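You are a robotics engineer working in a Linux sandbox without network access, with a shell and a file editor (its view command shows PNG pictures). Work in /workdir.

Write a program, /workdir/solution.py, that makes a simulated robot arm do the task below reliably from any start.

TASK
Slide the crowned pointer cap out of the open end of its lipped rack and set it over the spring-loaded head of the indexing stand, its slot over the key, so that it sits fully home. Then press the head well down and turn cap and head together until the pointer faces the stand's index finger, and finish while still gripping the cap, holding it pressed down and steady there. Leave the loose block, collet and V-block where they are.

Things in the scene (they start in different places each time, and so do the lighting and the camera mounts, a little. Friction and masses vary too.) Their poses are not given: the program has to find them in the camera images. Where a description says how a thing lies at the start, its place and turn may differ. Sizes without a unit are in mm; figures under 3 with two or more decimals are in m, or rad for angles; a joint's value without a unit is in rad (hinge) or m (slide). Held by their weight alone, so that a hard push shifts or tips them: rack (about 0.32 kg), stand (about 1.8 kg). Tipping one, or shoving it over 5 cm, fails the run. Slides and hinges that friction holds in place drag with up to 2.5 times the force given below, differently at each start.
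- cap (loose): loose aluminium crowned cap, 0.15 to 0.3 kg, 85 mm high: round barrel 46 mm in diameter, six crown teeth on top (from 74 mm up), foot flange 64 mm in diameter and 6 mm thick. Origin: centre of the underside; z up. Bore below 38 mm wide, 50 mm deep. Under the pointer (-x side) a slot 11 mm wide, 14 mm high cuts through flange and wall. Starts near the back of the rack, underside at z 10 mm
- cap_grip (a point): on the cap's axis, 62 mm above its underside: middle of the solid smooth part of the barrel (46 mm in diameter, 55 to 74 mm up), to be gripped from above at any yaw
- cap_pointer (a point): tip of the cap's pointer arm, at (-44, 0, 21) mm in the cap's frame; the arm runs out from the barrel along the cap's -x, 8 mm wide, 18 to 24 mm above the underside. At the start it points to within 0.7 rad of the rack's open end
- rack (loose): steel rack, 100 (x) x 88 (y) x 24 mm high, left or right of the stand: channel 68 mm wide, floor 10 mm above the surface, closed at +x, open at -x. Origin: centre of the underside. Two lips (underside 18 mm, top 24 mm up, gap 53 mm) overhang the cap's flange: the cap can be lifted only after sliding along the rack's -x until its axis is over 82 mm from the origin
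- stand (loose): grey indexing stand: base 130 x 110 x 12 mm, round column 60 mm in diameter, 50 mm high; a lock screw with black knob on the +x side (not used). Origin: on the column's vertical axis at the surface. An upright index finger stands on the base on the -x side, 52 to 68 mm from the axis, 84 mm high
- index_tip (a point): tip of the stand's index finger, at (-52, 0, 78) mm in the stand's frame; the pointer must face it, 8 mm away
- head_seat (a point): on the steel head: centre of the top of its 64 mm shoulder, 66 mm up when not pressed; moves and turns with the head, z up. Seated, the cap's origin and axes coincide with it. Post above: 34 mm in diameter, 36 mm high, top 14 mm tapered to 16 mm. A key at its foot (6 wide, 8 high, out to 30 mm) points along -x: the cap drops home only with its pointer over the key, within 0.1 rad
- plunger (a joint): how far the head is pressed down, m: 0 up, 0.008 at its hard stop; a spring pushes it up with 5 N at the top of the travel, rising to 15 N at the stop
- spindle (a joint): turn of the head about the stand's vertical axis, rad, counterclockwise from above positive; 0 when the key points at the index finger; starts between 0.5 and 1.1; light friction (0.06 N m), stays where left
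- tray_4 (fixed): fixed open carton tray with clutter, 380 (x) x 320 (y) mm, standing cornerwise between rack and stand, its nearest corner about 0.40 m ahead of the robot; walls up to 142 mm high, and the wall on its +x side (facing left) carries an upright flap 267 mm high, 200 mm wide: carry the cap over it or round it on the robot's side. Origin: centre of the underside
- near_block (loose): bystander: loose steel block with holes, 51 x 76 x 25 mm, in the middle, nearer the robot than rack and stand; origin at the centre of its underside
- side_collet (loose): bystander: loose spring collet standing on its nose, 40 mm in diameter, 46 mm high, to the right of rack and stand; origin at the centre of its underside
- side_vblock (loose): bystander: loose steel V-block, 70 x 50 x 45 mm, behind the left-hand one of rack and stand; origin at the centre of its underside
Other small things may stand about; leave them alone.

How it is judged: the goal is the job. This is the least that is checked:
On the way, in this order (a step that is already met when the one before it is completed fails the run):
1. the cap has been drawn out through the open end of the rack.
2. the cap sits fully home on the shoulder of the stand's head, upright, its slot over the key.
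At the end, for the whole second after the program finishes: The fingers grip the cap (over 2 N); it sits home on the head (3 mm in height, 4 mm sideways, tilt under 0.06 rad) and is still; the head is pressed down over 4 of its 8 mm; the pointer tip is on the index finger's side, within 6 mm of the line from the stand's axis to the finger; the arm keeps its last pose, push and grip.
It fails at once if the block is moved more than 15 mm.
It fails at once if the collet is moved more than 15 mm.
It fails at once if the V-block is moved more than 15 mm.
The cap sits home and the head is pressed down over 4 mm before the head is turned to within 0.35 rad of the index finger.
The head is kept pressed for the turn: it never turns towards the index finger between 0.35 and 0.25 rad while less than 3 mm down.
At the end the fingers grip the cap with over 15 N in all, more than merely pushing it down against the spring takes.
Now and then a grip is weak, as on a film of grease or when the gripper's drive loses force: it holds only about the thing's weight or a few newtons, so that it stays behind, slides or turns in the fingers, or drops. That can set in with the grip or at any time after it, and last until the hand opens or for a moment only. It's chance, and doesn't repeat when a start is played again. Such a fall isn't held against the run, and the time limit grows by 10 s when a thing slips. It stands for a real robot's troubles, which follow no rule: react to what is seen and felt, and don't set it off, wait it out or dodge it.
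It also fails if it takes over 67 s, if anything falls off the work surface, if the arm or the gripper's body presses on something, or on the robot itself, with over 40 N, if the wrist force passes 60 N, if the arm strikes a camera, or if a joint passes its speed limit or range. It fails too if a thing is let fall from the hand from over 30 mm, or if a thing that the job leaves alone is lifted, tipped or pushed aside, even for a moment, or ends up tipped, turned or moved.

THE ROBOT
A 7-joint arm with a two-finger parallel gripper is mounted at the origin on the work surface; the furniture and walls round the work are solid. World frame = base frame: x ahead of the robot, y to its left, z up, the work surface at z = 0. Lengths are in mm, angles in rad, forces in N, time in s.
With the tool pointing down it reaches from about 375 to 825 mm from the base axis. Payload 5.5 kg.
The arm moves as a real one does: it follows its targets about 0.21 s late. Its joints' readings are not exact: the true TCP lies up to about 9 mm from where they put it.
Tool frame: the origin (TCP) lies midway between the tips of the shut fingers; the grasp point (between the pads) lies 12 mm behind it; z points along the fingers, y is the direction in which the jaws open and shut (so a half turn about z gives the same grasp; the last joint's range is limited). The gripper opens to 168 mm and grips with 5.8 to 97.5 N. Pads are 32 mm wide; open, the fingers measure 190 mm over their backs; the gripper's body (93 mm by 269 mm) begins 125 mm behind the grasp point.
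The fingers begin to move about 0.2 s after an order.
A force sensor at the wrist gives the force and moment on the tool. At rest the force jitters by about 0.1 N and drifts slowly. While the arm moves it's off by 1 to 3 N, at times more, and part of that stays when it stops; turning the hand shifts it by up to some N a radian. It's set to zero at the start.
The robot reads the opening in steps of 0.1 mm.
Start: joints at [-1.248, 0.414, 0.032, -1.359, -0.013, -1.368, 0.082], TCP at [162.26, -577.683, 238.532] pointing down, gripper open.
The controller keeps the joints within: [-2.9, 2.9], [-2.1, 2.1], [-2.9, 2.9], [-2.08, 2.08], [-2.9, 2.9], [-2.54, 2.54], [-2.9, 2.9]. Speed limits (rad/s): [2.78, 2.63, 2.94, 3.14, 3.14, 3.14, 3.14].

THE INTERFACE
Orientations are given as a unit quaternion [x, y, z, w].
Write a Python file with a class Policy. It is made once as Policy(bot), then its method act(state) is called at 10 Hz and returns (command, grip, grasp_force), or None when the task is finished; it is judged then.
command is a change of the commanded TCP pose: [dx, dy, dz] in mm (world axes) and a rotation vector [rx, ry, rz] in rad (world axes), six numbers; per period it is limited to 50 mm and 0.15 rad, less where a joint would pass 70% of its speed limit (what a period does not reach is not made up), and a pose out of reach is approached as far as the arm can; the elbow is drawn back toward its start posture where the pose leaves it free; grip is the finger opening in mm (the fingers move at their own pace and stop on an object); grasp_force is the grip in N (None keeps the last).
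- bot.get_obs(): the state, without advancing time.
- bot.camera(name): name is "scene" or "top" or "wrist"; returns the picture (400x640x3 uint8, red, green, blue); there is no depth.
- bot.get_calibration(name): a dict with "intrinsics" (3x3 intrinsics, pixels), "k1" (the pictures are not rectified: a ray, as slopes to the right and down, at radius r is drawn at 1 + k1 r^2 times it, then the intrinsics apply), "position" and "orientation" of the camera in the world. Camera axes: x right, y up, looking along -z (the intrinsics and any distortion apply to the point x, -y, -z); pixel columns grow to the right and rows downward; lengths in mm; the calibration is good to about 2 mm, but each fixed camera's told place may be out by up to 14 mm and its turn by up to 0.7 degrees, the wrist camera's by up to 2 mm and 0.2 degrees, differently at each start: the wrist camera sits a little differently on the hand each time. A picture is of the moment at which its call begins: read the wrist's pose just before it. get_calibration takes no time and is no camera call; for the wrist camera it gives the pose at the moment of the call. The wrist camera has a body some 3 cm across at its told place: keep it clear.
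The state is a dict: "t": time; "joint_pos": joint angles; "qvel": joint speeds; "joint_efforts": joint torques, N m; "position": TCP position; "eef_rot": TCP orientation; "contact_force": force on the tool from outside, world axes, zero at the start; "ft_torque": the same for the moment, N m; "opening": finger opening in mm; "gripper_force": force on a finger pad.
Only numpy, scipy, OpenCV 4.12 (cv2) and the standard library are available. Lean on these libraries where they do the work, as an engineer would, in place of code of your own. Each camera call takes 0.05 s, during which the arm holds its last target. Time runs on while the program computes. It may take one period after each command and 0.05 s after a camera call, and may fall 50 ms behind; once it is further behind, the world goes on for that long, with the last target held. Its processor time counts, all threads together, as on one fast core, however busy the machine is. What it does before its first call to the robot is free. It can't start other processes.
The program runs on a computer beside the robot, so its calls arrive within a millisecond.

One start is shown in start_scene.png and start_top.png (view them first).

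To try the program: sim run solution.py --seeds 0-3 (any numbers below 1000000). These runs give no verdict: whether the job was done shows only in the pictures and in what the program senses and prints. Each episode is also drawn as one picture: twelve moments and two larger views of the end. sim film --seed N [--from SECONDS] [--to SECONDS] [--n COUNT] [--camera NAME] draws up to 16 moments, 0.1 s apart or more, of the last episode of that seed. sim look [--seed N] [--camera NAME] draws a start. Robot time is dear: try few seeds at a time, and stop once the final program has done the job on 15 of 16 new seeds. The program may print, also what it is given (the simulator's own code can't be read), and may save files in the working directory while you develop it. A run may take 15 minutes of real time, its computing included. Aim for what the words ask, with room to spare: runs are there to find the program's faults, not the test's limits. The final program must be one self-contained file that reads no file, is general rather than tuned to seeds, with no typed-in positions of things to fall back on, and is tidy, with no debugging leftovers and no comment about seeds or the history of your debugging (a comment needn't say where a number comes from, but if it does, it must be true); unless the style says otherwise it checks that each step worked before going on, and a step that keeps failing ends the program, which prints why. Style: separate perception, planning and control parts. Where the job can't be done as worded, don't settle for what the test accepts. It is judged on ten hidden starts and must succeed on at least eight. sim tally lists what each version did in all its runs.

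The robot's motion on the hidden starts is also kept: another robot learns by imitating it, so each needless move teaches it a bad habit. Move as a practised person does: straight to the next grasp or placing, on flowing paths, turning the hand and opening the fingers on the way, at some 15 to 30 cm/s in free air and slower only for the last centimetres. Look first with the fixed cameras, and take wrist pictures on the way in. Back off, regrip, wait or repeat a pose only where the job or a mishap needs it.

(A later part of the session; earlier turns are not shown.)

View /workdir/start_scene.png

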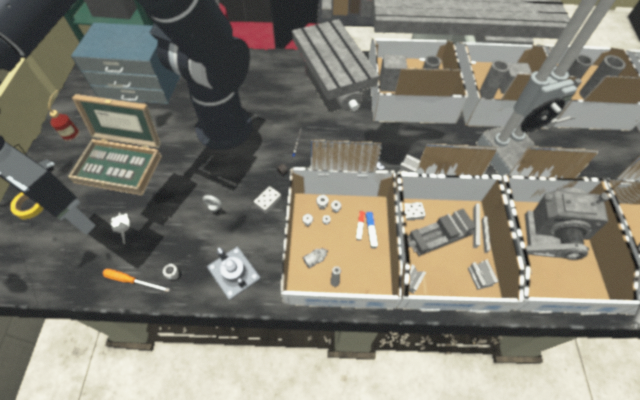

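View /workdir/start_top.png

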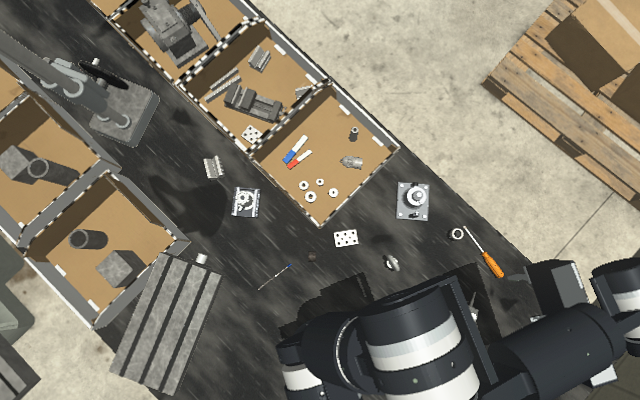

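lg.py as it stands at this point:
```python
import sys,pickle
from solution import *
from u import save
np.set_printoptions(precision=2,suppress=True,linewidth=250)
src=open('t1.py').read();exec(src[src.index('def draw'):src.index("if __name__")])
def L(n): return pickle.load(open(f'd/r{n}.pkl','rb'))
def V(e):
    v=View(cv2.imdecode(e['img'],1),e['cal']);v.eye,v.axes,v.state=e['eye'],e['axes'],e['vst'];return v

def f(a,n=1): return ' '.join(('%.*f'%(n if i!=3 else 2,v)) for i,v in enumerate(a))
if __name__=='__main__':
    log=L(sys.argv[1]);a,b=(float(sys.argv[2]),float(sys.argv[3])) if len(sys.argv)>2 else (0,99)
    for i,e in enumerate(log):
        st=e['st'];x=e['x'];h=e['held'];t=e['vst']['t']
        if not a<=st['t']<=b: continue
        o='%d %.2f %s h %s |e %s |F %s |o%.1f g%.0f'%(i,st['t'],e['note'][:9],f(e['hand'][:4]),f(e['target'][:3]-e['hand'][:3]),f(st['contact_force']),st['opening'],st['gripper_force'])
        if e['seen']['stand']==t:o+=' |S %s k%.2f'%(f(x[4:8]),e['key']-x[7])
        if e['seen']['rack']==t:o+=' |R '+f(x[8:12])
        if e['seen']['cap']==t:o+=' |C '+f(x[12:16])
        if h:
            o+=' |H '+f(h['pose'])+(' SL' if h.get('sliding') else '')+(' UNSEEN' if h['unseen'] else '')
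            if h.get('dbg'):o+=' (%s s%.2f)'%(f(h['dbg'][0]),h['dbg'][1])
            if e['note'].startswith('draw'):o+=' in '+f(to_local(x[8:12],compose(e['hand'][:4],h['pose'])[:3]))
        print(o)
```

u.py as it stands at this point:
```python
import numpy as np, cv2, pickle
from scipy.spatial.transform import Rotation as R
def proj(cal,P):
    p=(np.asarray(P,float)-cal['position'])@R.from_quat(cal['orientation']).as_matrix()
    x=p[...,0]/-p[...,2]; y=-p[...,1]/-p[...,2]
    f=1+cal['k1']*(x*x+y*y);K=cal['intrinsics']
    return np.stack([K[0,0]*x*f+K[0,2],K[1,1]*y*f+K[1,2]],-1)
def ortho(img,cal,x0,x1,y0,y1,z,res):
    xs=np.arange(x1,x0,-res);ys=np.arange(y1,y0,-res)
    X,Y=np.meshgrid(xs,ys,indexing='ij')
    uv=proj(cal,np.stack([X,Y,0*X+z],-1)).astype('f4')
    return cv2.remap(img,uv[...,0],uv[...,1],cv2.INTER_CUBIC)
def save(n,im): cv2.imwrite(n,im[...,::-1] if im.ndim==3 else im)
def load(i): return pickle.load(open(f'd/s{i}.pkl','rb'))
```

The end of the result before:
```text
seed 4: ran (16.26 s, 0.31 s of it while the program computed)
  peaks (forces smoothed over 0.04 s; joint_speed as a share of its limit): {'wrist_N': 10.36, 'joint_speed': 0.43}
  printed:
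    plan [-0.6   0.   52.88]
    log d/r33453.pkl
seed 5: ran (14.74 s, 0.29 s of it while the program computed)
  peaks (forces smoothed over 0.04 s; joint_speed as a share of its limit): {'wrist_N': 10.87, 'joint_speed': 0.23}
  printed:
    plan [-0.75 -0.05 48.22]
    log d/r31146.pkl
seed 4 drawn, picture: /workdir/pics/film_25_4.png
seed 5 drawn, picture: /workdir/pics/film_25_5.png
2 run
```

```bash
cd /workdir; cat > sm.py <<'E'
from lg import *
w=[]
for n in sys.argv[1:]:
    log=L(n);ph=lambda p:[e for e in log if e['note'].startswith(p)]
    seen=lambda k:[e for e in log if e['seen'][k]==e['vst']['t']]
    o=n
    d=ph('draw')
    if d:
        a=d[0];after=[e for e in seen('rack') if e['st']['t']>d[-1]['st']['t']][:3]
        ex=min(to_local(e['x'][8:12],compose(e['hand'][:4],e['held']['pose'])[:3])[0] for e in log if e['held'] and e['hand'][2]<a['hand'][2]+4)
        o+=' rackmove %.1f exit %.1f dz[%.1f %.1f] Fd %.0f'%(np.linalg.norm(after[-1]['x'][8:10]-a['x'][8:10]) if after else -1,ex,min(e['hand'][2] for e in d)-a['hand'][2],max(e['hand'][2] for e in d)-a['hand'][2],max(np.linalg.norm(e['st']['contact_force']-a['st']['contact_force']) for e in d))
        o+=' capviews %d H0 %s Hend %s'%(len(seen('cap')),f(a['held']['pose']),f(log[-1]['held']['pose']) if log[-1]['held'] else '')
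    p=ph('press');t=ph('turn')
    if p:
        i=[k for k,e in enumerate(log) if e is p[0]][0];e=log[i];b=log[i-1]
        o+=' rest %.1f'%(b['held']['pose'][2]-e['held']['pose'][2])
        o+=' key %.2f ks %.1f'%(e['key']-e['x'][7],e['ks'].max())
        z=np.median([q['st']['contact_force'][2] for q in log[i-7:i-2]])
        if t:F=np.array([q['st']['contact_force'][2]-z for q in t+log[-1:]]);o+=' push[%.1f %.1f] end %.1f'%(F.min(),F.max(),F[-1])
    cl=[flap_clearance(e['hand'],e['x'][:4]) for e in log]
    o+=' clr %.0f q4 %.2f q7 %.1f ming %.0f slid %.1f cpu %d'%(min(cl),min(e['st']['joint_pos'][3] for e in log),max(abs(e['st']['joint_pos'][6]) for e in log),min([e['st']['gripper_force'] for e in log if e['held']] or [0]),max([np.linalg.norm(e['held']['pose'][:3]-e['held']['gripped_at'][:3]) for e in log if e['held'] and e['held'].get('gripped_at') is not None] or [0]),1e3*max(e['cpu'] for e in log[1:]))
    print(o)
    kk=[(b['ks'].max()-a['ks'].max(),i+1) for i,(a,b) in enumerate(zip(log,log[1:]))];e=log[max(kk)[1]];v=V(e);x=e['x']
    S=fit_pose(v,STAND,x[4:8],[5,5,6,.1]);S=S.pose if S else x[4:8]
    w.append(draw(v,[(KEY,np.r_[S[:3],log[-1]['key']])],S[:3]+[0,0,70],45,n,n=300))
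    e=seen('cap')[len(seen('cap'))//3];v=V(e);x=e['x'];v.obstacles=[(RACK.solid,x[8:12])]
    w.append(draw(v,[(RACK,x[8:12]),(POINTER,np.r_[x[12:15],seen('cap')[-1]['x'][15]])],x[12:15]+[0,0,40],70,n=300))
    e=log[-1];v=V(e);w.append(draw(v,[(STAND,e['x'][4:8])],e['hand'][:3]-[0,0,30],75,n=300))
grid(w,6,'a.png')
E
python3 sm.py 33453 31146 33830 31570 33001 31016
. ./inj.sh; inj "s.hand[2]>130" 0.3 50 80;  sim run devi.py --seeds 0;  inj "abs(s.hand[1])<60" 0.3 50 80;  sim run devi.py --seeds 1;  inj "s.hand[1]<-170" 0.3 50 80;  sim run devi.py --seeds 2
```

View /workdir/a.png

```text
33453 rackmove 1.5 exit -87.2 dz[0.0 1.2] Fd 3 capviews 17 H0 -0.5 1.2 -61.9 0.29 Hend -0.4 0.3 -63.4 0.31 rest 1.5 key 1.01 ks 5.4 push[10.3 12.0] end 11.6 clr 59 q4 -2.06 q7 1.4 ming 80 slid 0.4 cpu 23
31146 rackmove 1.3 exit -86.9 dz[0.0 1.3] Fd 4 capviews 14 H0 1.5 1.0 -60.2 0.57 Hend 1.8 -0.1 -58.7 0.58 rest -1.5 key 1.10 ks 2.6 push[9.4 11.0] end 10.1 clr 56 q4 -1.99 q7 1.7 ming 80 slid 0.5 cpu 27
33830 rackmove 0.7 exit -87.6 dz[0.0 1.2] Fd 11 capviews 14 H0 0.7 1.6 -60.3 1.02 Hend 0.5 0.6 -60.3 1.02 rest 0.0 key 0.85 ks 1.1 push[9.2 11.1] end 10.7 clr 25 q4 -2.06 q7 2.1 ming 80 slid 0.1 cpu 23
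31570 rackmove 1.5 exit -87.0 dz[0.0 1.2] Fd 3 capviews 10 H0 -0.9 0.4 -61.7 0.52 Hend -0.8 0.0 -61.7 0.53 rest 0.0 key 1.12 ks 4.6 push[10.0 12.3] end 12.3 clr 30 q4 -2.06 q7 2.1 ming 80 slid 0.3 cpu 25
33001 rackmove 1.2 exit -87.2 dz[-0.5 0.0] Fd 19 capviews 11 H0 -0.2 -0.6 -61.3 1.69 Hend -1.4 0.6 -58.8 1.74 rest 0.0 key 0.78 ks 0.4 push[9.5 11.4] end 11.4 clr 27 q4 -2.02 q7 2.0 ming 26 slid 2.7 cpu 35
31016 rackmove 1.2 exit -87.3 dz[0.0 1.3] Fd 2 capviews 10 H0 -1.3 0.9 -61.6 0.98 Hend -1.3 0.8 -61.6 0.96 rest 0.0 key 0.66 ks 2.5 push[9.1 12.3] end 12.3 clr 34 q4 -2.06 q7 2.0 ming 80 slid 0.3 cpu 18
seed 0: ran (12.45 s, 0.25 s of it while the program computed)
  peaks (forces smoothed over 0.04 s; joint_speed as a share of its limit): {'wrist_N': 4.55, 'joint_speed': 0.29}
  printed:
    plan [-0.5   0.   42.71]
    inject 7.8917 [376.87299515 331.10133051 147.01767508  -0.47497676   0.        ]
    8.5 s: the cap has left the fingers.
    Giving up: the cap is lost.
    log d/r34082.pkl
seed 0 drawn, picture: /workdir/pics/film_26_0.png
1 run
seed 1: ran (11.98 s, 0.23 s of it while the program computed)
  peaks (forces smoothed over 0.04 s; joint_speed as a share of its limit): {'wrist_N': 4.75, 'joint_speed': 0.33}
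  printed:
    plan [-1.25  0.15 13.24]
    inject 7.425 [ 3.65963660e+02 -3.99877098e+01  2.52404221e+02 -8.71249774e-01
      1.50000000e-01]
    8.1 s: the cap has left the fingers.
    Giving up: the cap is lost.
    log d/r33070.pkl
seed 1 drawn, picture: /workdir/pics/film_27_1.png
1 run
seed 2: stopped at 6.88 s: the arm or the gripper's body pressed on something with over 40 N (gripper body/arm wrist3 on tray_13_c3) (6.88 s, 0.18 s of it while the program computed)
  peaks (forces smoothed over 0.04 s; joint_speed as a share of its limit): {'wrist_N': 43.12, 'joint_speed': 0.25}
  printed:
    plan [-0.45  0.   37.48]
seed 2 drawn, picture: /workdir/pics/film_28_2.png
1 run
```

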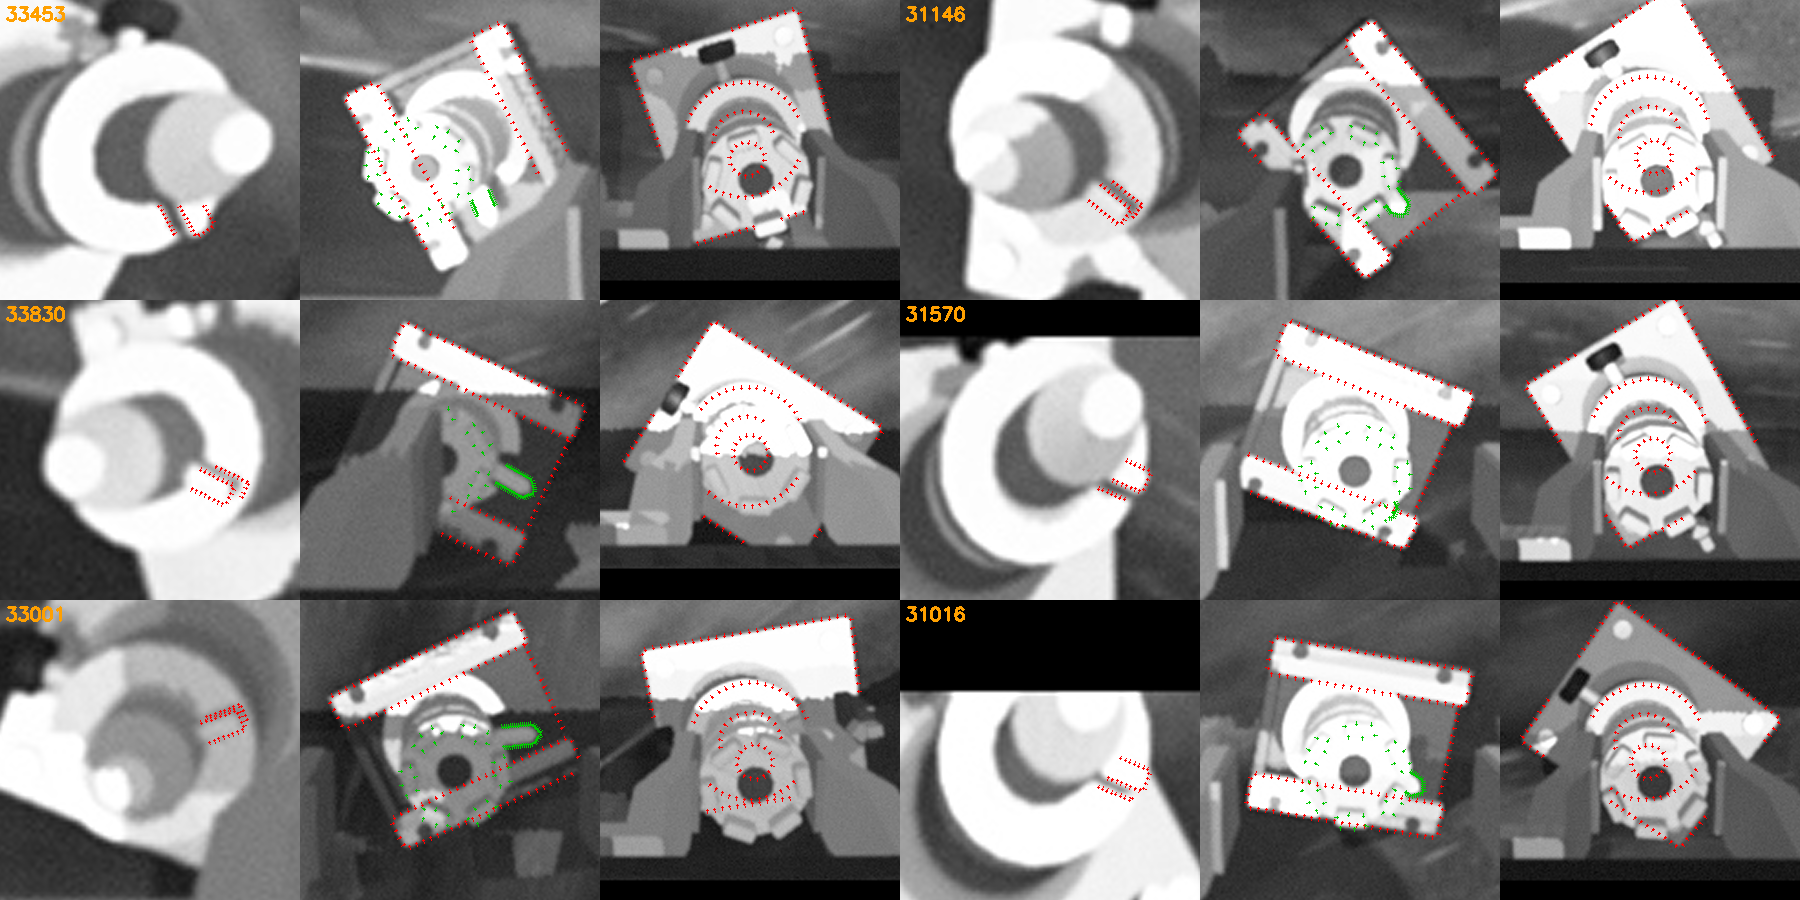

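```bash
cd /workdir; ls d/lost*; python3 -c "
from lg import *
import glob
from u import load,ortho
w=[]
for n in glob.glob('d/lost*'):
    d=pickle.load(open(n,'rb'));w+=[x[0] for x in d[:3]]
grid(w,3,'a.png')
log,pics=pickle.load(open('d/survey.pkl','rb'))
z=lambda im:cv2.resize(im,None,fx=3,fy=3,interpolation=cv2.INTER_CUBIC)
save('b.png',np.vstack([np.hstack([z(load(0)['top'][0][100:400,0:320]),z(load(0)['scene'][0][0:300,320:640])]),np.hstack([cv2.resize(pics[i][3],None,fx=1.5,fy=1.5) for i in (21,22)])]))
"
```

View /workdir/a.png

View /workdir/b.png

View /workdir/pics/film_28_2.png

```text
d/lost11690.pkl
d/lost68256.pkl
```

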